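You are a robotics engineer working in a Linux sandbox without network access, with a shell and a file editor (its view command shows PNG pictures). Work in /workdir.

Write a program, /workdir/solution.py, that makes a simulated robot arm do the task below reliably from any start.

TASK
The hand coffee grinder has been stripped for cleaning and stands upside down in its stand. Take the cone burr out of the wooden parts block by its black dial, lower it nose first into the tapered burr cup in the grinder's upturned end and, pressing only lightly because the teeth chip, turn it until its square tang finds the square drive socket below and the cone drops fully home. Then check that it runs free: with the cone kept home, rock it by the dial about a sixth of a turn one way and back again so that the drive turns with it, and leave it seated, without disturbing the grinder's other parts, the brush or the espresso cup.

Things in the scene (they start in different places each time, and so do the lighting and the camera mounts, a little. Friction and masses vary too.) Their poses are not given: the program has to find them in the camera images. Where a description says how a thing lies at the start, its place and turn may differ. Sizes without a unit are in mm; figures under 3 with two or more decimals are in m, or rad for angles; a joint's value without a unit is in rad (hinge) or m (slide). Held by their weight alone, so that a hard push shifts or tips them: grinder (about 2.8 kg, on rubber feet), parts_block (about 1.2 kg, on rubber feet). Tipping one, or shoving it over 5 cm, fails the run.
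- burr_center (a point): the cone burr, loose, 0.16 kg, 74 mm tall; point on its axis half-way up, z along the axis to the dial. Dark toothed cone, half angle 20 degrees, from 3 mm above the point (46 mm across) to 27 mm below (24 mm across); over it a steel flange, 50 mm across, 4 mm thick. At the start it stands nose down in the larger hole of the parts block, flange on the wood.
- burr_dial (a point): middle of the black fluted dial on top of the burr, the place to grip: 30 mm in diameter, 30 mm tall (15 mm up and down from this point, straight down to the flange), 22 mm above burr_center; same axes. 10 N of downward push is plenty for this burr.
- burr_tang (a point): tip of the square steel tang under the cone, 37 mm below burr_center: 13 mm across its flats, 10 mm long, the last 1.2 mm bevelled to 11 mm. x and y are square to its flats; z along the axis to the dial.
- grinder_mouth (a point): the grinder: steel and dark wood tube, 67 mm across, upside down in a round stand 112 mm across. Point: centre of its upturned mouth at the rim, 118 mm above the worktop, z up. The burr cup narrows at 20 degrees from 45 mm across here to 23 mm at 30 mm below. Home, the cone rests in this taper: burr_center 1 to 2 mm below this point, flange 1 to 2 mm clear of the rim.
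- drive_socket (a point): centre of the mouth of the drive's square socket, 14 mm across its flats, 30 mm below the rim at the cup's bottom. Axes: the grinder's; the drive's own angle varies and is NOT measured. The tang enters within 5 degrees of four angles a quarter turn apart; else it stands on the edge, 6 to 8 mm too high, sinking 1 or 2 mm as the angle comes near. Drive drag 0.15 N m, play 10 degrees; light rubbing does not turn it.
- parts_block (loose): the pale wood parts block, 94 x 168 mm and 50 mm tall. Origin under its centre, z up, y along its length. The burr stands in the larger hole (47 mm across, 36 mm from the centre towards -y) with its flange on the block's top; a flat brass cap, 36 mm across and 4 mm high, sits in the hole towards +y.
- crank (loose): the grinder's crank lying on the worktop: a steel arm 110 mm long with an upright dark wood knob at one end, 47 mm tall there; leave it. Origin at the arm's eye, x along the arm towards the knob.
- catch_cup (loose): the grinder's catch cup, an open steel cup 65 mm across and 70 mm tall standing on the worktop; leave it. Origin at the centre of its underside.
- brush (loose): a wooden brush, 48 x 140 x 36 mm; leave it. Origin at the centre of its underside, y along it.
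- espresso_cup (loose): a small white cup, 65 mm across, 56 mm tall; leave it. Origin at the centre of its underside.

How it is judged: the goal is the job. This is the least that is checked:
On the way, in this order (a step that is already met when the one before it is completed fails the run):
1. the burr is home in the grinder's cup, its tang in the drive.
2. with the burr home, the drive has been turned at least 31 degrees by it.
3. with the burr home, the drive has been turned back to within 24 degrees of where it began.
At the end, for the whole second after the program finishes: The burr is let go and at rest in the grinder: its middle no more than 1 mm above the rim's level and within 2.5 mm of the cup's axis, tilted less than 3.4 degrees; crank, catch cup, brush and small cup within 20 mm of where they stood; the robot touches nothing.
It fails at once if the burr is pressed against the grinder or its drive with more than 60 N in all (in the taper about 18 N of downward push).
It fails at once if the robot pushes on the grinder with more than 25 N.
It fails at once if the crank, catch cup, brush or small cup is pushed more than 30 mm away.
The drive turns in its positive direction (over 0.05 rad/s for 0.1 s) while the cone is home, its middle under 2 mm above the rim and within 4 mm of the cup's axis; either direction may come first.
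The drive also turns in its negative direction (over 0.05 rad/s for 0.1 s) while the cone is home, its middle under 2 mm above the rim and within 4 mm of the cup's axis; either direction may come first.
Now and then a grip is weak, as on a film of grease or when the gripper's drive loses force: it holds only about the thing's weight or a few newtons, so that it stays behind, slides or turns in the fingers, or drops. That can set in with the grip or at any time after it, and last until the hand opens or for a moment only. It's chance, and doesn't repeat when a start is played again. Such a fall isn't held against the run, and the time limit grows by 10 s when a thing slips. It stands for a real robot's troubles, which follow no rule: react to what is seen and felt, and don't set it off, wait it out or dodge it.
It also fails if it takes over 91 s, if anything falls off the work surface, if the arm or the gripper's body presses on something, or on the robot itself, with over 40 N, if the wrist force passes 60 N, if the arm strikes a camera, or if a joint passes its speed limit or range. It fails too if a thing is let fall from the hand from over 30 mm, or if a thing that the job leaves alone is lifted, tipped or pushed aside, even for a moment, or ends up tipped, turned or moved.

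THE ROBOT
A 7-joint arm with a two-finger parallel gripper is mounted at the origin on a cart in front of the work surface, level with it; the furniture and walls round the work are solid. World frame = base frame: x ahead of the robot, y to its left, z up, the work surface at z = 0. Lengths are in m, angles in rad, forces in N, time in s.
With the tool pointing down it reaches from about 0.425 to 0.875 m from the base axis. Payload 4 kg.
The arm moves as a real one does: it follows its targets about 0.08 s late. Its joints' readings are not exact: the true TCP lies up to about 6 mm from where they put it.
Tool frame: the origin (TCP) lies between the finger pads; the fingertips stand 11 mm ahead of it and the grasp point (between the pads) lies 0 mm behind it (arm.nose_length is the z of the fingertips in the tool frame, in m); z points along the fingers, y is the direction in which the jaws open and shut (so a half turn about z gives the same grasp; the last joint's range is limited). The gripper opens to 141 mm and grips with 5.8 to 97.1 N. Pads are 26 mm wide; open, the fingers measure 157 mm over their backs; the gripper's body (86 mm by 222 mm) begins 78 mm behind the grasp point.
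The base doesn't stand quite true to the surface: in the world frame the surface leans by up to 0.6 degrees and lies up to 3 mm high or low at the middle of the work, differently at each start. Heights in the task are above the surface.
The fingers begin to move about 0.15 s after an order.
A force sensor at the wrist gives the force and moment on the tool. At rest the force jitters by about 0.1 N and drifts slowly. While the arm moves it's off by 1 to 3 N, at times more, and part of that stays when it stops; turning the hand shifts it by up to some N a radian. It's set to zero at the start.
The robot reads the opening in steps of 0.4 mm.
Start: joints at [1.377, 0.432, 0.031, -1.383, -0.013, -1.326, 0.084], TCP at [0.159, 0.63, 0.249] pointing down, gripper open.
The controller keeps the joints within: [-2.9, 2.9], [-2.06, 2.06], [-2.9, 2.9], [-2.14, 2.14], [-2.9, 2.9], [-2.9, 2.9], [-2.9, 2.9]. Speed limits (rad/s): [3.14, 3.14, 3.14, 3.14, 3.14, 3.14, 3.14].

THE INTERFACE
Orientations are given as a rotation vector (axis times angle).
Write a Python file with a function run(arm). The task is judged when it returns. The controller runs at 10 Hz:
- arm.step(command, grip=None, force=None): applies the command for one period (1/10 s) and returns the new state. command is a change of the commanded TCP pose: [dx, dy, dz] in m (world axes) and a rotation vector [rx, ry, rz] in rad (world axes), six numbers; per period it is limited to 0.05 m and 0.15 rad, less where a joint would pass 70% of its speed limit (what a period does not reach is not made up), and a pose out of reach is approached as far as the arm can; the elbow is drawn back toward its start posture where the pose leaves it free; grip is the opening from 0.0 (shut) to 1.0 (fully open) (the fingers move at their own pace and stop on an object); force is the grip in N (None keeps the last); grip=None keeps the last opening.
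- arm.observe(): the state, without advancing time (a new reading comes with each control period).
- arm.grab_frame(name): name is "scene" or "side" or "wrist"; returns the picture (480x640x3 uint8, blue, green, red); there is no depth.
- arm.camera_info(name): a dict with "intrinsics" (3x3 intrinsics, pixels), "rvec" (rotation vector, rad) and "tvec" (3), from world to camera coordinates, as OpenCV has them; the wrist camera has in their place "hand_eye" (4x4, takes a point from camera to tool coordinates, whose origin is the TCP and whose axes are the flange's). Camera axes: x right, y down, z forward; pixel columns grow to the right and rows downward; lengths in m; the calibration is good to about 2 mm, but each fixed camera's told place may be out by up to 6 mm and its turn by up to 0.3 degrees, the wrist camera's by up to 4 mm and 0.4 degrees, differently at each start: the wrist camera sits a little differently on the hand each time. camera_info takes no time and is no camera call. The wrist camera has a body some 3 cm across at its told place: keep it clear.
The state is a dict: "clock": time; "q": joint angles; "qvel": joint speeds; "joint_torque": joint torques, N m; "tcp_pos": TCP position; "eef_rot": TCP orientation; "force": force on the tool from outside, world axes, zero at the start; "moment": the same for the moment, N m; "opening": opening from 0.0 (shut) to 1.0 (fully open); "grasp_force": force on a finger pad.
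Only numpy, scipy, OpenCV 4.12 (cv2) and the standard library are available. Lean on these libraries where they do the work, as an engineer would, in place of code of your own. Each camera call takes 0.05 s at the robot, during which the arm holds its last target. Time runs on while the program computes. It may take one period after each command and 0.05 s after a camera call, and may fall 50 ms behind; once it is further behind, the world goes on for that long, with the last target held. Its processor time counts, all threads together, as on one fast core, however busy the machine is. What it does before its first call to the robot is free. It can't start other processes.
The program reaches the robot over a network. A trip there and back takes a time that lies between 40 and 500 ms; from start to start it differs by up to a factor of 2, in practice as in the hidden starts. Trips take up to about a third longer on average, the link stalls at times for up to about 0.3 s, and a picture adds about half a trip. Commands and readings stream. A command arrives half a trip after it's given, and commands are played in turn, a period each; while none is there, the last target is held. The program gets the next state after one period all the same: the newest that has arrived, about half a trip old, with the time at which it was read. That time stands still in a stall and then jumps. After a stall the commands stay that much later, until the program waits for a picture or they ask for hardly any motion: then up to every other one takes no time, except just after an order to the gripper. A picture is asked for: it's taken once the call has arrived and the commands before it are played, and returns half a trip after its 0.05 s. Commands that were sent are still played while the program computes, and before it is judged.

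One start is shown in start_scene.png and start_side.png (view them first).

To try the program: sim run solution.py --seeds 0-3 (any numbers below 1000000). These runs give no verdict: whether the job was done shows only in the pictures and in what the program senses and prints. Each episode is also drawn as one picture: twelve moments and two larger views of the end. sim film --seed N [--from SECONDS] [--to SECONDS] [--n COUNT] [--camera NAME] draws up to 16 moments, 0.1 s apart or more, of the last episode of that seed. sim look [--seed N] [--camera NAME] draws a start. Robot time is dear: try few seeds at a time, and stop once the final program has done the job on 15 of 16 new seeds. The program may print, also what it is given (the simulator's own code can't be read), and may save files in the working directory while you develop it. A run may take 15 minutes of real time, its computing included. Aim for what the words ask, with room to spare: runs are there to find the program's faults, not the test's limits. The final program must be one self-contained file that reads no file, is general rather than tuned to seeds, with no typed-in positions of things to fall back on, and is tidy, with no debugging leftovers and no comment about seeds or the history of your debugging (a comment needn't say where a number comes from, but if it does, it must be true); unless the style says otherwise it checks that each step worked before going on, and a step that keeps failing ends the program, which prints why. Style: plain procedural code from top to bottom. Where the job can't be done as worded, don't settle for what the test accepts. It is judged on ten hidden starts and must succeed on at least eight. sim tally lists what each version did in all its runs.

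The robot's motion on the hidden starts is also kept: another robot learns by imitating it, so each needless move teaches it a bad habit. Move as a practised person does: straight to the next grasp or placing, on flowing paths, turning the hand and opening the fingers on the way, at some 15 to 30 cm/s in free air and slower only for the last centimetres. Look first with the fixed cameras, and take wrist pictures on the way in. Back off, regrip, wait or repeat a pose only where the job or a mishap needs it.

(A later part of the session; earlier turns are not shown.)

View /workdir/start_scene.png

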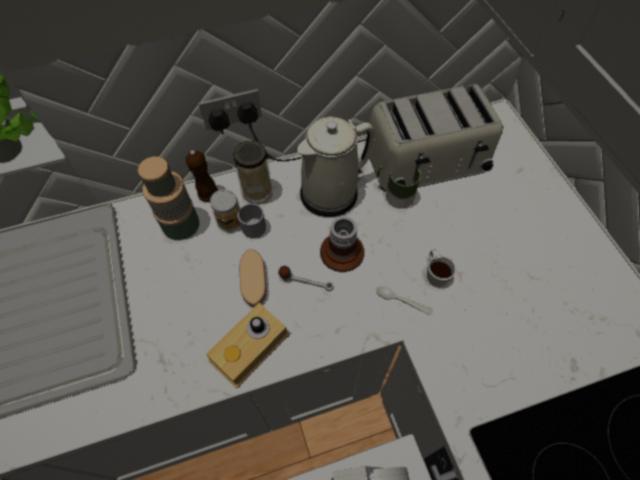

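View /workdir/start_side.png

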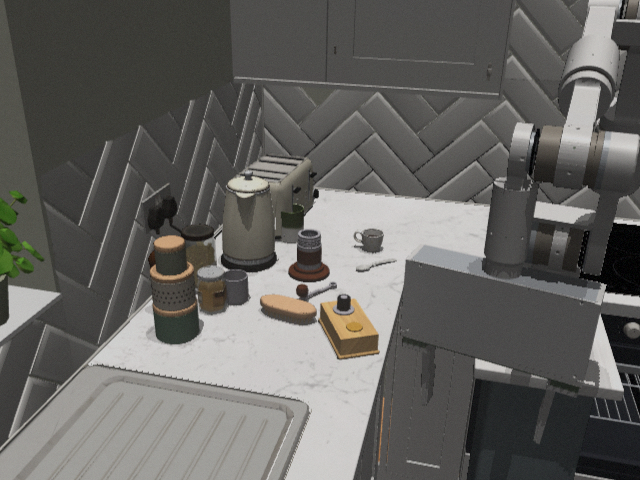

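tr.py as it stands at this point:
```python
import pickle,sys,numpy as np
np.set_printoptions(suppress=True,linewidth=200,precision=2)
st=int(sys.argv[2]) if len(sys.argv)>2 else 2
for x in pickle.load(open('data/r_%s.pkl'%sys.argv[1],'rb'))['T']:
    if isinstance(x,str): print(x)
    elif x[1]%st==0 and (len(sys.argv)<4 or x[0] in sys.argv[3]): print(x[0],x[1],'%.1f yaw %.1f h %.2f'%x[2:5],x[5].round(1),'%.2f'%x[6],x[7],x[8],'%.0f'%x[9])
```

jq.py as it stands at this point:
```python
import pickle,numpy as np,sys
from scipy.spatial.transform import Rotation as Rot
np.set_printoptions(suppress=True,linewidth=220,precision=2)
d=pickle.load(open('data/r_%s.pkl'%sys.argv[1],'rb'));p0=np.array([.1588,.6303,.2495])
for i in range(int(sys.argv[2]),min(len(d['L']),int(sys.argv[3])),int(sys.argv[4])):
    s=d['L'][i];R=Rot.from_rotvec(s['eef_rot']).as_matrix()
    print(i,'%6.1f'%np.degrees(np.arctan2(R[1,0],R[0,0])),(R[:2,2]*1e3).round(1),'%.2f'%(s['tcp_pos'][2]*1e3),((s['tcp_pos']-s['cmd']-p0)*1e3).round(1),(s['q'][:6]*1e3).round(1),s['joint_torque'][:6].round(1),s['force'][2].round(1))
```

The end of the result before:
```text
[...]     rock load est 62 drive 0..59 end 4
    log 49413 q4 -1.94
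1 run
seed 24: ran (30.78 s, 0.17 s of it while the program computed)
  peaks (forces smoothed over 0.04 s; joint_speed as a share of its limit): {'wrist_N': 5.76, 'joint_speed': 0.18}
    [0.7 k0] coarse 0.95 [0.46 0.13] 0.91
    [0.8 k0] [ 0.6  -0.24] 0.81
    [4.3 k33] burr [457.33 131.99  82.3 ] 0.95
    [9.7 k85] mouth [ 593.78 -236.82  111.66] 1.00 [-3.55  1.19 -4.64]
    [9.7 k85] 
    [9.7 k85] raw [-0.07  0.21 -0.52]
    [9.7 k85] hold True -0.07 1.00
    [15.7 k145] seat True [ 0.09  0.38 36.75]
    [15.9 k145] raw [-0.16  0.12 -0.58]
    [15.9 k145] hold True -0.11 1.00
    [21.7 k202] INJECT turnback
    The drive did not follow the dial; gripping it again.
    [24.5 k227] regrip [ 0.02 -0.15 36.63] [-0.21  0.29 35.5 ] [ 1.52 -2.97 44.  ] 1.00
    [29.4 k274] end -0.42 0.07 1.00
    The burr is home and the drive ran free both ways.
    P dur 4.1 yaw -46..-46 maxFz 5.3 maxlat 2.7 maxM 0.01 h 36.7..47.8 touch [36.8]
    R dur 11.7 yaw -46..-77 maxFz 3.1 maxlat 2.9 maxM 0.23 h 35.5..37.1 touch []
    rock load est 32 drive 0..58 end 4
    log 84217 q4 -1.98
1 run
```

```bash
cd /workdir && python tr.py 49413 3 | sed -n '18,120p' | cut -c1-110; python jq.py 49413 176 240 2;  python tr.py 84217 2 | sed -n '8,32p' | cut -c1-110
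```

```text
P 129 14.3 yaw -43.3 h 42.19 [-0.5  3.2  0.6] -0.00 [-0.03  0.13] [0.23 0.27] 18
P 132 14.6 yaw -43.6 h 42.08 [-0.2  3.9  2.6] 0.01 [-0.04  0.25] [0.16 0.14] 18
P 135 14.9 yaw -43.9 h 41.44 [0.3 3.2 2.7] -0.02 [-0.04  0.33] [0.06 0.24] 18
P 138 15.2 yaw -44.8 h 41.01 [0.5 3.  2.2] -0.02 [-0.03  0.4 ] [-0.02  0.24] 18
P 141 15.6 yaw -45.6 h 40.66 [0.3 3.4 2.4] -0.01 [-0.02  0.47] [-0.07  0.23] 18
P 144 15.8 yaw -46.3 h 40.39 [-0.   2.5  2.1] -0.01 [-0.02  0.52] [-0.13  0.24] 18
P 147 16.1 yaw -46.9 h 40.05 [-0.1  2.1  1.6] -0.02 [-0.02  0.52] [-0.16  0.26] 18
P 150 16.4 yaw -47.0 h 39.64 [-0.7  2.1  2.5] -0.01 [-0.02  0.52] [-0.21  0.39] 18
P 153 16.8 yaw -47.6 h 39.34 [-1.   2.7  3.2] 0.00 [-0.03  0.55] [-0.14  0.56] 18
P 156 17.1 yaw -48.7 h 39.16 [-1.7  3.7  4.8] 0.04 [-0.09  0.67] [-0.01  0.77] 18
P 159 17.3 yaw -50.4 h 38.52 [-1.7  3.5  3.8] 0.03 [-0.29  1.06] [-0.2   0.92] 18
P 162 17.6 yaw -50.7 h 38.19 [-2.2  4.1  6.3] 0.02 [-0.55  1.52] [-0.35  0.97] 18
P 165 17.9 yaw -50.7 h 37.51 [-2.7  3.1  8.6] -0.01 [-0.83  1.9 ] [-0.57  1.21] 18
P 168 18.2 yaw -50.7 h 37.40 [-3.4  3.7 13.5] -0.01 [-1.21  2.32] [-0.56  1.25] 18
P 171 18.5 yaw -50.7 h 37.44 [-1.5  2.4  9.3] 0.00 [-1.48  2.63] [-0.6   1.29] 18
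P 174 18.8 yaw -50.7 h 37.45 [-0.7  1.7  8.2] 0.00 [-1.53  2.72] [-0.63  1.31] 18
P 177 19.1 yaw -50.7 h 37.43 [-0.9  1.9  9.1] 0.00 [-1.57  2.82] [-0.63  1.31] 18
[19.4 k180] seat True [-0.64  1.32 37.43]
[19.7 k180] raw [-0.2   0.3  -0.56]
[19.7 k180] hold True 0.20 1.00
R 180 19.7 yaw -50.7 h 37.47 [-1.6  4.  11.5] 0.00 [1.79 0.  ] [0. 0.] 18
R 183 20.0 yaw -50.7 h 37.46 [-2.1  3.7 12.2] -0.00 [2.15 0.  ] [0.01 0.01] 18
R 186 20.3 yaw -50.7 h 37.44 [-2.3  3.7 12.8] -0.01 [2.43 0.  ] [0.02 0.02] 18
R 189 20.6 yaw -50.7 h 37.46 [-2.3  3.4 11.4] -0.02 [2.51 0.  ] [0.01 0.03] 18
R 192 20.9 yaw -50.7 h 37.47 [-2.9  3.4 10.7] 0.00 [2.32 0.  ] [0.03 0.02] 18
R 195 21.2 yaw -50.7 h 37.48 [-3.4  3.3 10.7] 0.00 [2.24 0.  ] [0.05 0.02] 18
R 198 21.5 yaw -50.7 h 37.49 [-3.6  3.5  9.8] -0.01 [2.11 0.  ] [0.07 0.02] 18
R 201 21.8 yaw -50.7 h 37.49 [-3.5  3.2  9.6] -0.01 [2. 0.] [0.07 0.03] 18
R 204 22.1 yaw -50.7 h 37.50 [-2.7  3.   9.3] -0.01 [1.91 0.  ] [0.05 0.04] 18
R 207 22.4 yaw -50.7 h 37.49 [-2.   2.7  9. ] -0.00 [1.84 0.  ] [0.03 0.05] 18
R 210 22.7 yaw -50.7 h 37.49 [-1.8  2.5  8.9] 0.00 [1.76 0.  ] [0.02 0.06] 18
R 213 23.0 yaw -50.7 h 37.49 [-1.1  2.4  8.7] -0.00 [1.73 0.  ] [0.01 0.07] 18
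R 216 23.3 yaw -50.7 h 37.49 [-0.9  2.3  8.8] -0.00 [1.7 0. ] [-0.    0.08] 18
R 219 23.6 yaw -50.7 h 37.49 [-1.   2.2  8.9] -0.00 [1.71 0.  ] [-0.    0.07] 18
R 222 23.9 yaw -50.7 h 37.49 [-0.8  2.2  8.6] 0.00 [1.68 0.  ] [-0.01  0.07] 18
R 225 24.2 yaw -50.7 h 37.49 [-0.9  2.3  8.9] -0.00 [1.71 0.  ] [-0.    0.08] 18
R 228 24.5 yaw -50.7 h 37.49 [-0.9  2.2  8.6] -0.00 [1.68 0.  ] [-0.01  0.08] 18
R 231 24.8 yaw -50.7 h 37.49 [-1.2  2.1  8.9] -0.00 [1.7 0. ] [-0.01  0.08] 18
R 234 25.1 yaw -50.7 h 37.49 [-0.8  1.8  8.6] 0.00 [1.67 0.  ] [-0.01  0.08] 18
R 237 25.4 yaw -50.7 h 37.49 [-1.   2.2  8.7] -0.00 [1.68 0.  ] [-0.01  0.09] 18
R 240 25.7 yaw -50.7 h 37.49 [-0.7  1.8  8.8] -0.00 [1.69 0.  ] [-0.01  0.09] 18
R 243 26.0 yaw -50.7 h 37.49 [-0.9  2.   8.7] 0.00 [1.67 0.  ] [-0.01  0.09] 18
R 246 26.3 yaw -50.7 h 37.49 [-0.8  2.1  8.6] -0.00 [1.67 0.  ] [-0.02  0.09] 18
R 249 26.6 yaw -50.7 h 37.49 [-0.7  1.8  8.5] 0.00 [1.66 0.  ] [-0.01  0.09] 18
R 252 26.9 yaw -50.7 h 37.49 [-0.7  1.9  8.9] 0.00 [1.67 0.  ] [-0.02  0.09] 18
R 255 27.2 yaw -50.7 h 37.49 [-0.7  1.9  8.6] 0.00 [1.67 0.  ] [-0.02  0.09] 18
R 258 27.5 yaw -50.7 h 37.49 [-0.8  1.8  8.6] -0.00 [1.66 0.  ] [-0.02  0.09] 18
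R 261 27.8 yaw -50.7 h 37.49 [-0.6  1.8  8.8] 0.00 [1.66 0.  ] [-0.02  0.09] 18
R 264 28.1 yaw -50.7 h 37.49 [-0.7  1.7  8.6] 0.01 [1.65 0.  ] [-0.02  0.1 ] 18
R 267 28.4 yaw -50.7 h 37.49 [-0.7  1.8  8.6] 0.00 [1.65 0.  ] [-0.02  0.1 ] 18
R 270 28.7 yaw -50.7 h 37.49 [-0.6  1.7  8.5] -0.00 [1.64 0.  ] [-0.02  0.1 ] 18
R 273 29.0 yaw -50.7 h 37.49 [-0.6  1.8  8.6] -0.00 [1.65 0.  ] [-0.02  0.09] 18
R 276 29.3 yaw -50.7 h 37.49 [-0.6  1.8  8.6] -0.00 [1.65 0.  ] [-0.02  0.1 ] 18
R 279 29.6 yaw -50.7 h 37.49 [-0.7  1.7  8.7] 0.00 [1.64 0.  ] [-0.02  0.1 ] 18
R 282 29.9 yaw -50.7 h 37.49 [-0.8  1.6  8.6] -0.00 [1.64 0.  ] [-0.02  0.1 ] 18
R 285 30.2 yaw -50.7 h 37.49 [-0.7  1.6  8.6] -0.01 [1.64 0.  ] [-0.02  0.1 ] 18
R 288 30.5 yaw -50.7 h 37.49 [-0.7  1.7  8.7] 0.00 [1.65 0.  ] [-0.02  0.1 ] 18
R 291 30.8 yaw -50.7 h 37.49 [-0.7  1.6  8.4] -0.00 [1.63 0.  ] [-0.02  0.11] 18
R 294 31.1 yaw -50.7 h 37.48 [-0.7  1.5  8.5] 0.00 [1.63 0.  ] [-0.03  0.11] 18
R 297 31.4 yaw -50.7 h 37.49 [-0.7  1.6  8.7] 0.00 [1.65 0.  ] [-0.03  0.1 ] 18
R 300 31.7 yaw -50.7 h 37.49 [-0.7  1.7  8.3] 0.00 [1.62 0.  ] [-0.02  0.11] 18
R 303 32.0 yaw -50.7 h 37.49 [-0.5  1.8  8.4] 0.01 [1.62 0.  ] [-0.02  0.11] 18
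R 306 32.3 yaw -50.7 h 37.49 [-0.4  1.5  8.5] 0.00 [1.63 0.  ] [-0.03  0.11] 18
R 309 32.6 yaw -50.7 h 37.49 [-0.5  1.5  8.7] 0.01 [1.64 0.  ] [-0.02  0.11] 18
R 312 32.9 yaw -50.7 h 37.49 [-0.8  1.6  8.3] 0.00 [1.63 0.  ] [-0.02  0.11] 18
R 315 33.2 yaw -50.7 h 37.49 [-0.7  1.6  8.4] 0.00 [1.63 0.  ] [-0.03  0.1 ] 18
R 318 33.5 yaw -50.7 h 37.49 [-0.6  1.6  8.4] -0.00 [1.63 0.  ] [-0.03  0.11] 18
R 321 33.8 yaw -50.7 h 37.49 [-0.5  1.6  8.5] -0.00 [1.63 0.  ] [-0.03  0.1 ] 18
R 324 34.1 yaw -50.7 h 37.49 [-0.8  1.7  8.5] -0.00 [1.63 0.  ] [-0.03  0.11] 18
R 327 34.4 yaw -50.7 h 37.48 [-0.8  1.5  8.6] -0.00 [1.64 0.  ] [-0.03  0.1 ] 18
[37.9 k360] regrip [-0.84  1.21 35.13] [-0.72  1.08 35.5 ] [ 1.83 -1.94 44.  ] 0.95
R 375 39.4 yaw -51.3 h 35.42 [-4.5 -0.3  7.7] -0.04 [0.92 0.  ] [-0.05 -0.11] 18
R 378 39.7 yaw -49.9 h 35.25 [-3.6 -0.7 12.4] -0.40 [1.95 1.34] [-0.16 -0.09] 18
R 381 39.7 yaw -49.9 h 35.26 [-3.8 -0.7 12. ] -0.40 [2.27 1.42] [-0.16 -0.09] 18
R 384 40.3 yaw -49.8 h 35.29 [-3.4 -1.2  9.2] -0.39 [2.1 1.5] [-0.17 -0.09] 18
R 387 40.6 yaw -49.7 h 35.29 [-3.3 -1.3  9.1] -0.39 [1.92 1.52] [-0.17 -0.09] 18
R 390 40.9 yaw -49.7 h 35.29 [-3.3 -1.2  8.8] -0.38 [1.82 1.55] [-0.16 -0.08] 18
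R 393 41.2 yaw -49.7 h 35.29 [-2.8 -1.2  9.6] -0.37 [1.82 1.57] [-0.18 -0.08] 18
R 396 41.5 yaw -49.7 h 35.28 [-2.9 -1.4  9.7] -0.37 [1.89 1.58] [-0.18 -0.08] 18
R 399 41.8 yaw -49.7 h 35.29 [-2.7 -0.7  9.4] -0.37 [1.87 1.6 ] [-0.19 -0.1 ] 18
R 402 42.1 yaw -49.7 h 35.30 [-2.1 -0.8  9. ] -0.36 [1.81 1.61] [-0.19 -0.1 ] 18
R 405 42.4 yaw -49.7 h 35.30 [-2.4 -0.7  8.9] -0.35 [1.75 1.62] [-0.2 -0.1] 18
R 408 42.7 yaw -49.7 h 35.29 [-2.2 -0.9  9.5] -0.35 [1.77 1.62] [-0.2 -0.1] 18
R 411 43.0 yaw -49.7 h 35.29 [-2.3 -0.8  9.3] -0.35 [1.82 1.63] [-0.2 -0.1] 18
R 414 43.3 yaw -49.6 h 35.29 [-2.  -0.9  9.2] -0.35 [1.82 1.63] [-0.21 -0.1 ] 18
R 417 43.6 yaw -49.6 h 35.30 [-1.8 -0.9  9.1] -0.34 [1.79 1.63] [-0.21 -0.1 ] 18
R 420 43.9 yaw -49.6 h 35.30 [-2.  -0.9  9. ] -0.34 [1.76 1.63] [-0.21 -0.1 ] 18
R 423 44.2 yaw -49.6 h 35.30 [-2.2 -0.9  9. ] -0.34 [1.75 1.64] [-0.21 -0.1 ] 18
R 426 44.5 yaw -49.6 h 35.30 [-1.9 -0.9  8.9] -0.34 [1.73 1.64] [-0.21 -0.1 ] 18
R 429 44.8 yaw -49.6 h 35.30 [-2.1 -0.8  8.8] -0.34 [1.71 1.65] [-0.21 -0.11] 18
R 432 45.1 yaw -49.6 h 35.29 [-2.2 -0.7  9.3] -0.34 [1.79 1.65] [-0.21 -0.11] 18
R 435 45.4 yaw -49.6 h 35.29 [-2.1 -0.8  9.4] -0.35 [1.83 1.65] [-0.21 -0.1 ] 18
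R 438 45.7 yaw -49.6 h 35.29 [-2.1 -1.   9.3] -0.35 [1.84 1.66] [-0.21 -0.1 ] 18
R 441 46.0 yaw -49.6 h 35.29 [-1.9 -0.9  9.3] -0.35 [1.83 1.66] [-0.21 -0.1 ] 18
R 444 46.3 yaw -49.6 h 35.29 [-2.  -0.9  9.3] -0.35 [1.82 1.67] [-0.21 -0.1 ] 18
R 447 46.6 yaw -49.6 h 35.29 [-2.  -1.   9.3] -0.33 [1.81 1.67] [-0.22 -0.1 ] 18
R 450 46.9 yaw -49.6 h 35.29 [-1.9 -1.1  9.1] -0.33 [1.79 1.67] [-0.22 -0.1 ] 18
R 453 47.2 yaw -49.6 h 35.29 [-2.  -1.   9.2] -0.34 [1.78 1.67] [-0.22 -0.1 ] 18
R 456 47.5 yaw -49.6 h 35.28 [-2.  -0.8 10. ] -0.34 [1.84 1.67] [-0.22 -0.11] 18
R 459 47.8 yaw -49.6 h 35.28 [-2.  -1.1 10.1] -0.34 [1.95 1.68] [-0.22 -0.1 ] 18
R 462 48.1 yaw -49.6 h 35.28 [-1.8 -0.7 10. ] -0.34 [1.97 1.68] [-0.22 -0.1 ] 18
R 465 48.4 yaw -49.6 h 35.28 [-1.9 -1.  10.1] -0.34 [2.   1.68] [-0.22 -0.1 ] 18
R 468 48.7 yaw -49.6 h 35.28 [-1.9 -0.8 10.1] -0.34 [2.01 1.69] [-0.22 -0.1 ] 18
176  -50.7 [-0.3 -1.4] 137.87 [ 0.9 -1.5 -1.6] [ -215.3   479.1   -21.4 -1585.3     9.6 -1077.3] [ -2.7 -39.8  -0.1   8.9  -1.8   1.2] 7.1
178  -50.7 [-0.2 -1.4] 137.87 [ 1.  -1.5 -1.6] [ -216.    478.8   -20.2 -1585.7     8.9 -1077.1] [ -2.7 -39.8  -0.1   8.8  -1.8   1.1] 6.8
180  -50.7 [-0.1 -0.5] 137.84 [ 0.  -0.  -1.8] [ -218.5   478.5   -17.6 -1585.9     8.6 -1077.2] [ -3.8 -31.4  -0.8  12.   -1.9   1.2] 9.2
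182  -50.7 [-0.1 -0.3] 137.83 [ 0.1 -0.1 -2.1] [ -218.9   478.5   -17.2 -1585.9     8.6 -1077.3] [ -3.8 -35.4  -0.6  13.2  -2.1   0.4] 10.1
184  -50.7 [-0.2 -0.1] 137.82 [ 0.1 -0.2 -2.3] [ -219.6   478.5   -16.3 -1585.9     8.3 -1077.5] [ -3.7 -36.5  -0.6  13.   -2.2   0.3] 10.2
186  -50.7 [-0.5 -0.2] 137.81 [ 0.2 -0.2 -2.5] [ -220.2   478.4   -15.4 -1585.8     7.7 -1077.8] [ -3.7 -37.9  -0.5  12.8  -2.2   0.3] 10.7
188  -50.7 [-0.5 -0.2] 137.83 [ 0.2 -0.3 -2.6] [ -220.7   478.3   -14.7 -1585.9     7.3 -1077.9] [ -3.5 -38.2  -0.5  12.7  -2.2   0.2] 9.4
190  -50.7 [-0.6 -0.2] 137.84 [ 0.3 -0.4 -2.5] [ -221.2   478.2   -13.9 -1586.      6.9 -1078. ] [ -3.5 -38.8  -0.5  12.4  -2.2   0.2] 8.6
192  -50.7 [-0.6 -0.2] 137.85 [ 0.3 -0.4 -2.3] [ -221.7   478.2   -13.2 -1586.      6.6 -1078. ] [ -3.4 -38.8  -0.4  11.8  -2.1   0.3] 8.7
194  -50.7 [-0.7 -0.2] 137.85 [ 0.4 -0.5 -2.3] [ -222.1   478.1   -12.7 -1586.1     6.2 -1078.1] [ -3.4 -39.   -0.4  11.3  -2.2   0.4] 8.7
196  -50.7 [-0.7 -0.2] 137.85 [ 0.5 -0.6 -2.2] [ -222.4   478.    -12.1 -1586.1     5.9 -1078.1] [ -3.3 -39.3  -0.3  10.8  -2.2   0.5] 8.2
198  -50.7 [-0.7 -0.2] 137.86 [ 0.6 -0.7 -2.1] [ -222.8   478.    -11.6 -1586.2     5.7 -1078.2] [ -3.3 -39.7  -0.3  10.3  -2.1   0.6] 7.6
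200  -50.7 [-0.7 -0.2] 137.86 [ 0.6 -0.7 -2. ] [ -223.1   477.9   -11.2 -1586.3     5.4 -1078.1] [ -3.2 -39.7  -0.3  10.1  -2.1   0.8] 7.6
202  -50.7 [-0.7 -0.3] 137.86 [ 0.7 -0.8 -2. ] [ -223.3   477.7   -10.7 -1586.5     5.  -1078. ] [ -3.2 -39.8  -0.3   9.8  -2.1   0.9] 7.3
204  -50.7 [-0.7 -0.4] 137.86 [ 0.7 -0.8 -1.9] [ -223.6   477.6   -10.3 -1586.7     4.7 -1077.9] [ -3.1 -39.9  -0.3   9.6  -2.1   0.9] 7.2
206  -50.7 [-0.7 -0.5] 137.86 [ 0.8 -0.9 -1.9] [ -223.8   477.5    -9.9 -1586.8     4.5 -1077.9] [ -3.1 -39.9  -0.3   9.5  -2.1   1. ] 7.0
208  -50.7 [-0.7 -0.5] 137.86 [ 0.8 -0.9 -1.8] [ -224.    477.4    -9.5 -1587.      4.2 -1077.8] [ -3.1 -40.   -0.3   9.3  -2.    1.1] 6.8
210  -50.7 [-0.7 -0.6] 137.86 [ 0.8 -0.9 -1.8] [ -224.2   477.3    -9.2 -1587.1     3.9 -1077.7] [ -3.  -39.9  -0.3   9.2  -2.    1.2] 6.8
212  -50.7 [-0.7 -0.7] 137.87 [ 0.8 -1.  -1.7] [ -224.4   477.2    -8.9 -1587.2     3.7 -1077.7] [ -3.  -40.   -0.3   9.1  -2.    1.2] 6.7
214  -50.7 [-0.7 -0.7] 137.86 [ 0.8 -1.  -1.7] [ -224.6   477.1    -8.6 -1587.3     3.5 -1077.7] [ -3.  -40.   -0.3   9.   -2.    1.2] 6.6
216  -50.7 [-0.7 -0.7] 137.86 [ 0.8 -1.  -1.7] [ -224.8   477.1    -8.3 -1587.4     3.3 -1077.6] [ -3.  -40.   -0.3   9.   -2.    1.3] 6.9
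218  -50.7 [-0.6 -0.8] 137.86 [ 0.8 -1.1 -1.7] [ -224.9   477.     -8.1 -1587.5     3.2 -1077.5] [ -3.  -39.9  -0.2   9.   -2.    1.3] 6.8
220  -50.7 [-0.6 -0.8] 137.86 [ 0.9 -1.1 -1.7] [ -225.1   476.9    -7.9 -1587.6     3.  -1077.4] [ -3.  -40.   -0.2   9.   -1.9   1.2] 6.7
222  -50.7 [-0.5 -0.9] 137.86 [ 0.9 -1.1 -1.7] [ -225.2   476.8    -7.7 -1587.7     2.9 -1077.4] [ -2.9 -39.9  -0.2   9.   -1.9   1.2] 6.8
224  -50.7 [-0.5 -0.9] 137.86 [ 0.9 -1.1 -1.7] [ -225.3   476.8    -7.5 -1587.8     2.8 -1077.3] [ -2.9 -39.9  -0.2   9.   -1.9   1.2] 6.9
226  -50.7 [-0.5 -0.9] 137.86 [ 0.9 -1.2 -1.7] [ -225.4   476.7    -7.3 -1587.9     2.7 -1077.2] [ -2.9 -40.   -0.2   9.   -1.9   1.2] 6.4
228  -50.7 [-0.4 -1. ] 137.86 [ 0.9 -1.2 -1.7] [ -225.5   476.7    -7.1 -1587.9     2.5 -1077.2] [ -2.9 -40.   -0.2   9.   -1.9   1.2] 6.8
230  -50.7 [-0.4 -1. ] 137.86 [ 0.9 -1.2 -1.7] [ -225.6   476.6    -7.  -1588.      2.4 -1077.1] [ -2.9 -40.   -0.2   8.9  -1.9   1.1] 6.9
232  -50.7 [-0.4 -1. ] 137.86 [ 0.9 -1.2 -1.7] [ -225.7   476.6    -6.8 -1588.1     2.3 -1077.1] [ -2.9 -40.   -0.2   9.   -1.9   1.2] 6.6
234  -50.7 [-0.4 -1.1] 137.86 [ 0.9 -1.2 -1.7] [ -225.8   476.5    -6.7 -1588.2     2.2 -1077. ] [ -2.9 -40.   -0.2   9.   -1.9   1.2] 6.8
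236  -50.7 [-0.3 -1.1] 137.86 [ 0.9 -1.3 -1.7] [ -225.8   476.5    -6.6 -1588.2     2.2 -1077. ] [ -2.9 -40.   -0.2   8.9  -1.9   1.2] 6.7
238  -50.7 [-0.3 -1.1] 137.86 [ 0.9 -1.3 -1.7] [ -225.9   476.4    -6.5 -1588.3     2.1 -1076.9] [ -2.8 -40.   -0.2   8.9  -1.9   1.1] 6.7
P 102 11.4 yaw -45.7 h 47.82 [-0.1 -0.3 -0.3] 0.00 [0. 0.] [0.21 0.46] 18
P 104 11.6 yaw -45.8 h 46.13 [-0.1 -0.2  0.1] 0.01 [0. 0.] [-0.16 -0.03] 18
P 106 11.8 yaw -45.8 h 44.22 [ 0.8 -0.6 -0. ] -0.01 [0. 0.] [-0.3  -0.04] 18
P 108 12.0 yaw -45.8 h 42.68 [ 0.7  0.2 -0. ] -0.01 [0. 0.] [-0.09  0.35] 18
P 110 12.2 yaw -45.8 h 41.86 [0.5 0.5 0.5] 0.00 [0. 0.] [-0.07  0.32] 18
P 112 12.4 yaw -45.8 h 41.25 [0.4 0.5 0.7] -0.00 [0. 0.] [-0.08  0.31] 18
P 114 12.6 yaw -45.8 h 40.60 [0.5 0.6 1.1] -0.00 [0. 0.] [-0.07  0.29] 18
P 116 12.8 yaw -45.9 h 40.06 [0.8 0.6 1. ] 0.00 [0. 0.] [-0.07  0.26] 18
P 118 13.0 yaw -45.8 h 39.53 [0.8 1.  1.1] -0.01 [0. 0.] [-0.06  0.24] 18
P 120 13.2 yaw -45.8 h 38.99 [0.7 0.8 1.6] -0.00 [0. 0.] [-0.05  0.23] 18
P 122 13.4 yaw -45.8 h 38.46 [0.6 1.2 1.8] -0.00 [0. 0.] [-0.03  0.21] 18
P 124 13.6 yaw -45.8 h 37.94 [0.6 1.4 1.7] 0.00 [0. 0.] [0.   0.19] 18
P 126 13.8 yaw -45.8 h 37.45 [0.5 1.3 2.2] -0.00 [0.   0.01] [0.03 0.17] 18
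P 128 14.0 yaw -45.8 h 37.08 [0.3 1.7 3. ] -0.00 [0.01 0.03] [0.07 0.17] 18
P 130 14.2 yaw -45.8 h 36.87 [0.3 2.3 3.6] 0.00 [0.02 0.1 ] [0.11 0.22] 18
P 132 14.4 yaw -45.8 h 36.80 [0.2 2.5 4.5] -0.00 [0.03 0.23] [0.13 0.24] 18
P 134 14.6 yaw -45.8 h 36.76 [-0.1  2.6  5.2] 0.00 [0.03 0.36] [0.13 0.25] 18
P 136 14.8 yaw -45.8 h 36.74 [0.3 2.6 5.1] 0.00 [0.04 0.5 ] [0.12 0.28] 18
P 138 15.0 yaw -45.8 h 36.74 [0.5 2.3 4.8] 0.00 [0.06 0.61] [0.11 0.31] 18
P 140 15.2 yaw -45.8 h 36.74 [1.  2.2 4.1] 0.00 [0.1  0.69] [0.1  0.33] 18
P 142 15.4 yaw -45.8 h 36.75 [0.9 1.8 3.8] 0.00 [0.13 0.75] [0.09 0.36] 18
[15.7 k145] seat True [ 0.09  0.38 36.75]
[15.9 k145] raw [-0.16  0.12 -0.58]
[15.9 k145] hold True -0.11 1.00
R 146 16.1 yaw -45.8 h 36.77 [0.9 1.  1. ] -0.00 [0.86 0.  ] [-0.    0.01] 18
```

```bash
cd /workdir && cat > a5.py <<'E'
import pickle,glob,numpy as np
np.set_printoptions(suppress=True,linewidth=250,precision=1)
p0=np.array([.1588,.6303,.2495])
for t in sorted(glob.glob('data/r_*.pkl')):
    d=pickle.load(open(t,'rb'));T=d.get('T',[])
    for m in T:
        if isinstance(m,str) and 'seat True' in m:
            k=int(m.split('k')[1].split(']')[0]);L=d['L'][k-2:k+10]
            z=[x for x in T if not isinstance(x,str) and x[1]<k-1][-1];z0=d['L'][z[1]-1]['force'][2]-z[5][2]
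            print(t[7:-4],'r %.2f'%np.hypot(*L[0]['tcp_pos'][:2]),'dyaw %.2f'%(L[-1]['cyaw']-L[0]['cyaw']))
            print('   rawFz',np.array([s['force'][2] for s in L]),'zero %.1f'%z0,'\n   tau2 ',np.array([s['joint_torque'][1] for s in L]),'\n   ez   ',np.array([(s['cmd']+p0-s['tcp_pos'])[2]*1e3 for s in L]))
E
python a5.py | head -130
```

```text
106004 r 0.51 dyaw 0.18
   rawFz [ 3.2  3.5  2.7  1.4  0.2  0.3  2.   3.6  1.6 -0.5 -1.6 -1.4] zero -1.4 
   tau2  [-15.6 -15.6 -18.9 -21.7 -24.5 -27.  -29.7 -32.7 -33.5 -34.9 -35.1 -34.9] 
   ez    [-0.2  0.8  1.4  1.2  0.9  0.8  0.6  0.6  0.7  0.5  0.2 -0.1]
49413 r 0.63 dyaw 0.00
   rawFz [ 6.8  6.6  9.2  9.2 10.1 10.5 10.2 10.8 10.7 10.9  9.4  8.9] zero -2.0 
   tau2  [-39.8 -39.9 -31.4 -33.7 -35.4 -35.8 -36.5 -37.3 -37.9 -38.5 -38.2 -38.6] 
   ez    [1.6 0.8 1.8 2.  2.1 2.2 2.3 2.4 2.5 2.6 2.6 2.5]
57504 r 0.56 dyaw -0.27
   rawFz [ 3.4  3.6 -0.  -0.8 -1.6  0.1 -0.3 -0.2 -0.6 -0.6 -0.2  0.3] zero -1.6 
   tau2  [-18.9 -18.7 -22.6 -23.4 -24.1 -24.9 -25.6 -28.8 -29.4 -28.9 -24.  -20. ] 
   ez    [-0.2  0.8  0.8  0.8  0.7  0.6  0.6  0.4  0.4  0.5  0.1 -0.6]
60995 r 0.60 dyaw -0.48
   rawFz [ 5.7  5.2  2.6  1.6  0.7 -0.6 -0.9 -0.6 -0.8 -0.2  0.1  0.6] zero -1.4 
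   tau2  [-20.2 -20.6 -21.7 -22.2 -22.8 -23.2 -23.4 -23.5 -23.4 -23.3 -23.3 -23.3] 
   ez    [-0.2  0.5  0.6  0.6  0.6  0.5  0.5  0.4  0.4  0.4  0.4  0.3]
62791 r 0.52 dyaw 0.16
   rawFz [ 2.4  2.5  2.7  1.9  1.7  2.2  3.6  4.5  0.9 -0.8 -0.9 -0.1] zero -1.4 
   tau2  [-16.7 -16.6 -20.9 -22.6 -26.1 -28.3 -31.2 -33.2 -34.9 -35.8 -35.5 -35.3] 
   ez    [-0.2  0.8  1.3  1.1  0.9  0.8  0.8  0.8  0.8  0.5  0.  -0.3]
62791 r 0.52 dyaw 0.15
   rawFz [ 5.3  5.4  3.1  3.3  1.8  3.2  0.2 -1.3 -1.6 -1.1 -0.5  0.1] zero -1.4 
   tau2  [-16.2 -16.9 -23.4 -25.8 -30.6 -34.1 -35.1 -36.2 -36.  -35.6 -35.2 -35. ] 
   ez    [ 0.   0.8  1.3  1.1  1.   0.9  0.8  0.3 -0.3 -0.7 -0.8 -0.6]
62791 r 0.52 dyaw 0.00
   rawFz [ 5.1  4.1  0.2 -0.4 -2.2 -0.2 -0.4  0.2 -0.   0.  -0.2  0.1] zero -1.4 
   tau2  [-32.8 -33.2 -35.4 -36.3 -36.4 -34.8 -35.  -35.  -35.1 -35.7 -34.6 -32.9] 
   ez    [-0.1  0.8  0.8  0.7  0.7  0.3  0.1 -0.2 -0.3 -0.5 -0.6 -0.7]
62791 r 0.52 dyaw -0.17
   rawFz [ 4.9  5.5  1.5  0.7  0.6  0.1 -1.5 -2.9 -5.  -6.3 -7.5 -6.7] zero -1.4 
   tau2  [-30.  -29.9 -34.4 -34.8 -33.6 -32.5 -30.3 -27.9 -24.9 -21.3 -20.5 -20.4] 
   ez    [-0.4  0.8  0.4  0.3  0.2  0.1  0.  -0.1 -0.3 -0.5 -0.6 -0.7]
64260 r 0.55 dyaw -0.15
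   rawFz [ 3.7  4.3  4.2  4.2  3.2  2.1  0.1 -0.7 -1.7 -1.8 -1.4 -1.7] zero -1.7 
   tau2  [-18.2 -17.9 -18.9 -18.6 -18.  -19.  -19.7 -20.2 -20.5 -20.6 -20.6 -20.5] 
   ez    [-0.3  0.8  0.6  0.7  0.8  0.8  0.7  0.4  0.3  0.1  0.  -0.1]
66106 r 0.60 dyaw -0.50
   rawFz [ 4.2  4.3  2.5  1.5  0.8 -0.2 -1.1  0.1 -0.7 -1.8 -1.7 -2.1] zero -2.1 
   tau2  [-21.2 -21.2 -22.3 -22.5 -23.1 -23.7 -23.9 -24.  -24.3 -24.5 -24.7 -24.8] 
   ez    [-0.1  0.5  0.3  0.5  0.6  0.6  0.7  0.7  0.8  0.9  0.9  1. ]
69813 r 0.45 dyaw 0.00
   rawFz [ 8.   8.3  8.   8.3 -1.4  0.8  0.3  0.2  0.6  0.2  0.3  0.5] zero -1.5 
   tau2  [-10.7 -11.3 -10.8 -10.8 -13.4 -12.5 -13.  -13.6 -14.1 -14.7 -15.2 -15.8] 
   ez    [-0.1 -0.2 -0.2 -0.2  0.5  1.   1.1  1.   1.   1.   1.   1. ]
69813 r 0.45 dyaw -0.13
   rawFz [ 7.5  7.4  6.9  6.9  6.9  5.9  3.5  3.   2.2 -0.3 -1.3 -1.7] zero -1.5 
   tau2  [-11.7 -13.4 -16.6 -15.8 -15.9 -16.3 -17.2 -18.5 -18.5 -17.7 -16.4 -14. ] 
   ez    [ 0.2  1.   0.9  1.2  1.3  1.5  1.5  1.3  1.2  1.   0.5 -0. ]
70985 r 0.64 dyaw 0.19
   rawFz [4.6 4.7 4.6 4.2 2.4 4.2 6.  7.8 7.7 7.2 6.4 5.8] zero -1.6 
   tau2  [-23.3 -23.2 -25.4 -28.4 -32.1 -36.1 -39.8 -40.2 -40.1 -40.5 -41.  -41.3] 
   ez    [-0.2  0.5  1.4  1.3  1.3  1.2  1.2  1.3  1.5  1.6  1.7  1.7]
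71186 r 0.49 dyaw 0.17
   rawFz [ 2.6  2.5 -2.1 -2.  -1.9 -2.  -2.1 -1.5 -1.1 -0.6 -0.1  1.2] zero -1.8 
   tau2  [-31.9 -31.9 -34.2 -34.4 -34.  -34.1 -34.1 -33.9 -33.6 -33.2 -32.9 -32.4] 
   ez    [-0.   0.8  1.1  0.6  0.1 -0.3 -0.5 -0.6 -0.6 -0.6 -0.5 -0.5]
75577 r 0.50 dyaw 0.17
   rawFz [ 4.9  4.7 -0.7 -1.9 -3.4 -2.6 -1.7 -0.8 -1.1 -0.8 -1.  -1.4] zero -1.6 
   tau2  [-32.  -31.5 -34.1 -34.9 -35.7 -35.  -34.6 -34.4 -34.5 -34.6 -34.6 -34.6] 
   ez    [ 0.   0.9  1.1  0.8  0.3 -0.1 -0.4 -0.4 -0.3 -0.1 -0.1 -0. ]
75577 r 0.50 dyaw 0.17
   rawFz [ 4.3  4.1  2.1  0.  -1.7 -0.4  1.2  3.3  1.2  0.8  0.8 -4.5] zero -1.6 
   tau2  [-15.5 -16.  -20.  -22.3 -25.2 -27.5 -30.  -32.8 -33.4 -33.7 -33.7 -36.5] 
   ez    [-0.   0.8  1.3  1.1  0.7  0.5  0.3  0.3  0.4  0.3  0.2  0.1]
80602 r 0.43 dyaw -0.19
   rawFz [ 6.7  6.6  6.4  6.7  6.6  5.2  3.6  0.7 -1.1 -2.5 -3.  -3.2] zero -0.9 
   tau2  [ -9.4 -10.2 -13.3 -13.3 -13.6 -13.  -12.8 -12.2 -11.1 -12.2 -12.3 -12.3] 
   ez    [-0.2  0.5  0.7  0.9  1.   1.1  1.1  0.9  0.6  0.3 -0.  -0.2]
81555 r 0.60 dyaw 0.16
   rawFz [ 3.4  3.4  3.9  4.1  2.4  2.4  2.9  2.4  0.6 -0.8 -1.  -1. ] zero -1.4 
   tau2  [-21.8 -21.5 -26.7 -27.9 -32.6 -36.  -38.8 -41.  -42.2 -43.1 -42.9 -42.9] 
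   ez    [-0.2  0.8  1.4  1.3  1.3  1.2  1.1  1.1  0.9  0.6  0.2 -0.1]
84217 r 0.64 dyaw 0.17
   rawFz [ 2.2  2.2 -0.5 -1.8 -2.8 -3.3 -2.3 -1.6 -1.7 -0.8 -0.1  0.3] zero -1.5 
   tau2  [-44.1 -44.1 -46.2 -47.2 -47.5 -47.5 -47.2 -46.9 -46.5 -46.1 -45.7 -45.3] 
   ez    [-0.   0.8  1.1  0.8  0.2 -0.  -0.2 -0.3 -0.4 -0.4 -0.4 -0.4]
87332 r 0.63 dyaw 0.48
   rawFz [ 4.4  4.8  2.   1.8  1.1  0.5 -0.3 -0.8 -1.1 -1.  -2.1 -1.8] zero -1.7 
   tau2  [-41.4 -41.2 -43.1 -43.5 -43.9 -44.4 -45.  -45.2 -45.3 -45.3 -45.3 -45.3] 
   ez    [-0.2  0.5  0.6  0.6  0.6  0.6  0.6  0.6  0.6  0.5  0.5  0.4]
94970 r 0.62 dyaw 0.10
   rawFz [ 3.7  4.   4.1  3.8  3.8  3.7  4.8  5.1  3.6  0.3 -1.9 -1.9] zero -2.2 
   tau2  [-22.9 -22.9 -26.5 -28.5 -32.4 -34.7 -37.5 -40.6 -41.5 -43.9 -45.7 -45.5] 
   ez    [-0.2  0.8  1.5  1.4  1.3  1.3  1.2  1.3  1.3  1.2  0.8  0.3]
s20 r 0.50 dyaw 0.17
   rawFz [ 3.1  3.2  2.7  2.4  2.  -0.3 -1.8 -1.4 -1.4 -1.8 -1.3 -1.3] zero -1.6 
   tau2  [-22.1 -22.6 -27.2 -30.5 -33.9 -34.4 -35.3 -34.9 -34.7 -34.8 -34.7 -34.5] 
   ez    [ 0.2  0.8  1.4  1.2  1.1  0.9  0.5 -0.  -0.3 -0.3 -0.3 -0.2]
s20 r 0.50 dyaw 0.00
   rawFz [ 4.6  4.3  0.8  0.  -0.7 -0.6 -0.3 -0.3 -0.4 -0.  -0.2 -0.1] zero -1.6 
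   tau2  [-14.5 -14.6 -18.8 -19.5 -20.  -20.5 -21.8 -22.  -21.6 -20.7 -19.6 -18.2] 
   ez    [-0.1  0.8  0.8  0.8  0.7  0.5  0.2 -0.  -0.4 -0.5 -0.6 -0.6]
s20 r 0.50 dyaw 0.00
   rawFz [ 5.6  4.6  1.3  0.7 -0.2 -0.3 -0.4 -0.2 -0.1 -0.4 -0.5 -0.3] zero -1.6 
   tau2  [-14.2 -14.8 -19.6 -20.5 -21.4 -22.2 -23.  -25.6 -26.1 -26.2 -25.4 -24.5] 
   ez    [-0.2  0.8  0.8  0.7  0.7  0.7  0.6  0.3  0.1 -0.2 -0.4 -0.5]
s20 r 0.50 dyaw 0.00
   rawFz [ 5.3  5.   2.   1.2 -0.3 -0.6 -0.5 -0.5 -0.4 -0.4 -0.3 -0.4] zero -1.6 
   tau2  [-15.6 -16.4 -20.4 -21.3 -22.2 -23.1 -24.  -27.1 -27.9 -27.8 -26.7 -25.4] 
   ez    [ 0.1  0.8  0.8  0.8  0.8  0.8  0.7  0.4 -0.  -0.5 -0.8 -0.9]
s20 r 0.50 dyaw 0.00
   rawFz [ 6.5  6.4  5.4  5.7 -1.  -0.5  0.2 -0.3 -0.1 -0.2 -0.3 -0.4] zero -1.6 
   tau2  [-14.2 -15.2 -18.7 -18.6 -18.7 -19.5 -22.4 -23.2 -23.6 -23.2 -22.2 -21.4] 
   ez    [-0.1  0.8  0.8  0.8  1.1  1.1  0.9  0.5 -0.1 -0.5 -0.6 -0.6]
s20 r 0.50 dyaw 0.00
   rawFz [ 6.1  6.   5.7  5.6 -1.1 -0.7  0.1  0.3  0.3 -0.1 -0.3 -0.1] zero -1.6 
   tau2  [-16.1 -17.  -19.2 -19.1 -19.3 -20.5 -24.6 -25.7 -26.6 -26.8 -26.5 -26.3] 
   ez    [ 0.2  0.8  0.8  0.8  1.1  1.1  1.   0.6  0.1 -0.2 -0.4 -0.4]
s21 r 0.52 dyaw 0.16
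   rawFz [ 2.4  2.5  2.7  1.9  1.7  2.2  3.6  4.5  0.9 -0.8 -0.9 -0.1] zero -1.4 
   tau2  [-16.7 -16.6 -20.9 -22.6 -26.1 -28.3 -31.2 -33.2 -34.9 -35.8 -35.5 -35.3] 
   ez    [-0.2  0.8  1.3  1.1  0.9  0.8  0.8  0.8  0.8  0.5  0.  -0.3]
s21 r 0.52 dyaw 0.15
   rawFz [ 5.3  5.4  3.1  3.3  1.8  3.2  0.2 -1.3 -1.6 -1.1 -0.5  0.1] zero -1.4 
   tau2  [-16.2 -16.9 -23.4 -25.8 -30.6 -34.1 -35.1 -36.2 -36.  -35.6 -35.2 -35. ] 
   ez    [ 0.   0.8  1.3  1.1  1.   0.9  0.8  0.3 -0.3 -0.7 -0.8 -0.6]
s21 r 0.52 dyaw 0.00
   rawFz [ 5.1  4.1  0.2 -0.4 -2.2 -0.2 -0.4  0.2 -0.   0.  -0.2  0.1] zero -1.4 
   tau2  [-32.8 -33.2 -35.4 -36.3 -36.4 -34.8 -35.  -35.  -35.1 -35.7 -34.6 -32.9] 
   ez    [-0.1  0.8  0.8  0.7  0.7  0.3  0.1 -0.2 -0.3 -0.5 -0.6 -0.7]
s21 r 0.52 dyaw -0.17
   rawFz [ 4.9  5.5  1.5  0.7  0.6  0.1 -1.5 -2.9 -5.  -6.3 -7.5 -6.7] zero -1.4 
   tau2  [-30.  -29.9 -34.4 -34.8 -33.6 -32.5 -30.3 -27.9 -24.9 -21.3 -20.5 -20.4] 
   ez    [-0.4  0.8  0.4  0.3  0.2  0.1  0.  -0.1 -0.3 -0.5 -0.6 -0.7]
slide1 r 0.56 dyaw -0.27
   rawFz [ 3.4  3.6 -0.  -0.8 -1.6  0.1 -0.3 -0.2 -0.6 -0.6 -0.2  0.3] zero -1.6 
   tau2  [-18.9 -18.7 -22.6 -23.4 -24.1 -24.9 -25.6 -28.8 -29.4 -28.9 -24.  -20. ] 
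   ez    [-0.2  0.8  0.8  0.8  0.7  0.6  0.6  0.4  0.4  0.5  0.1 -0.6]
```

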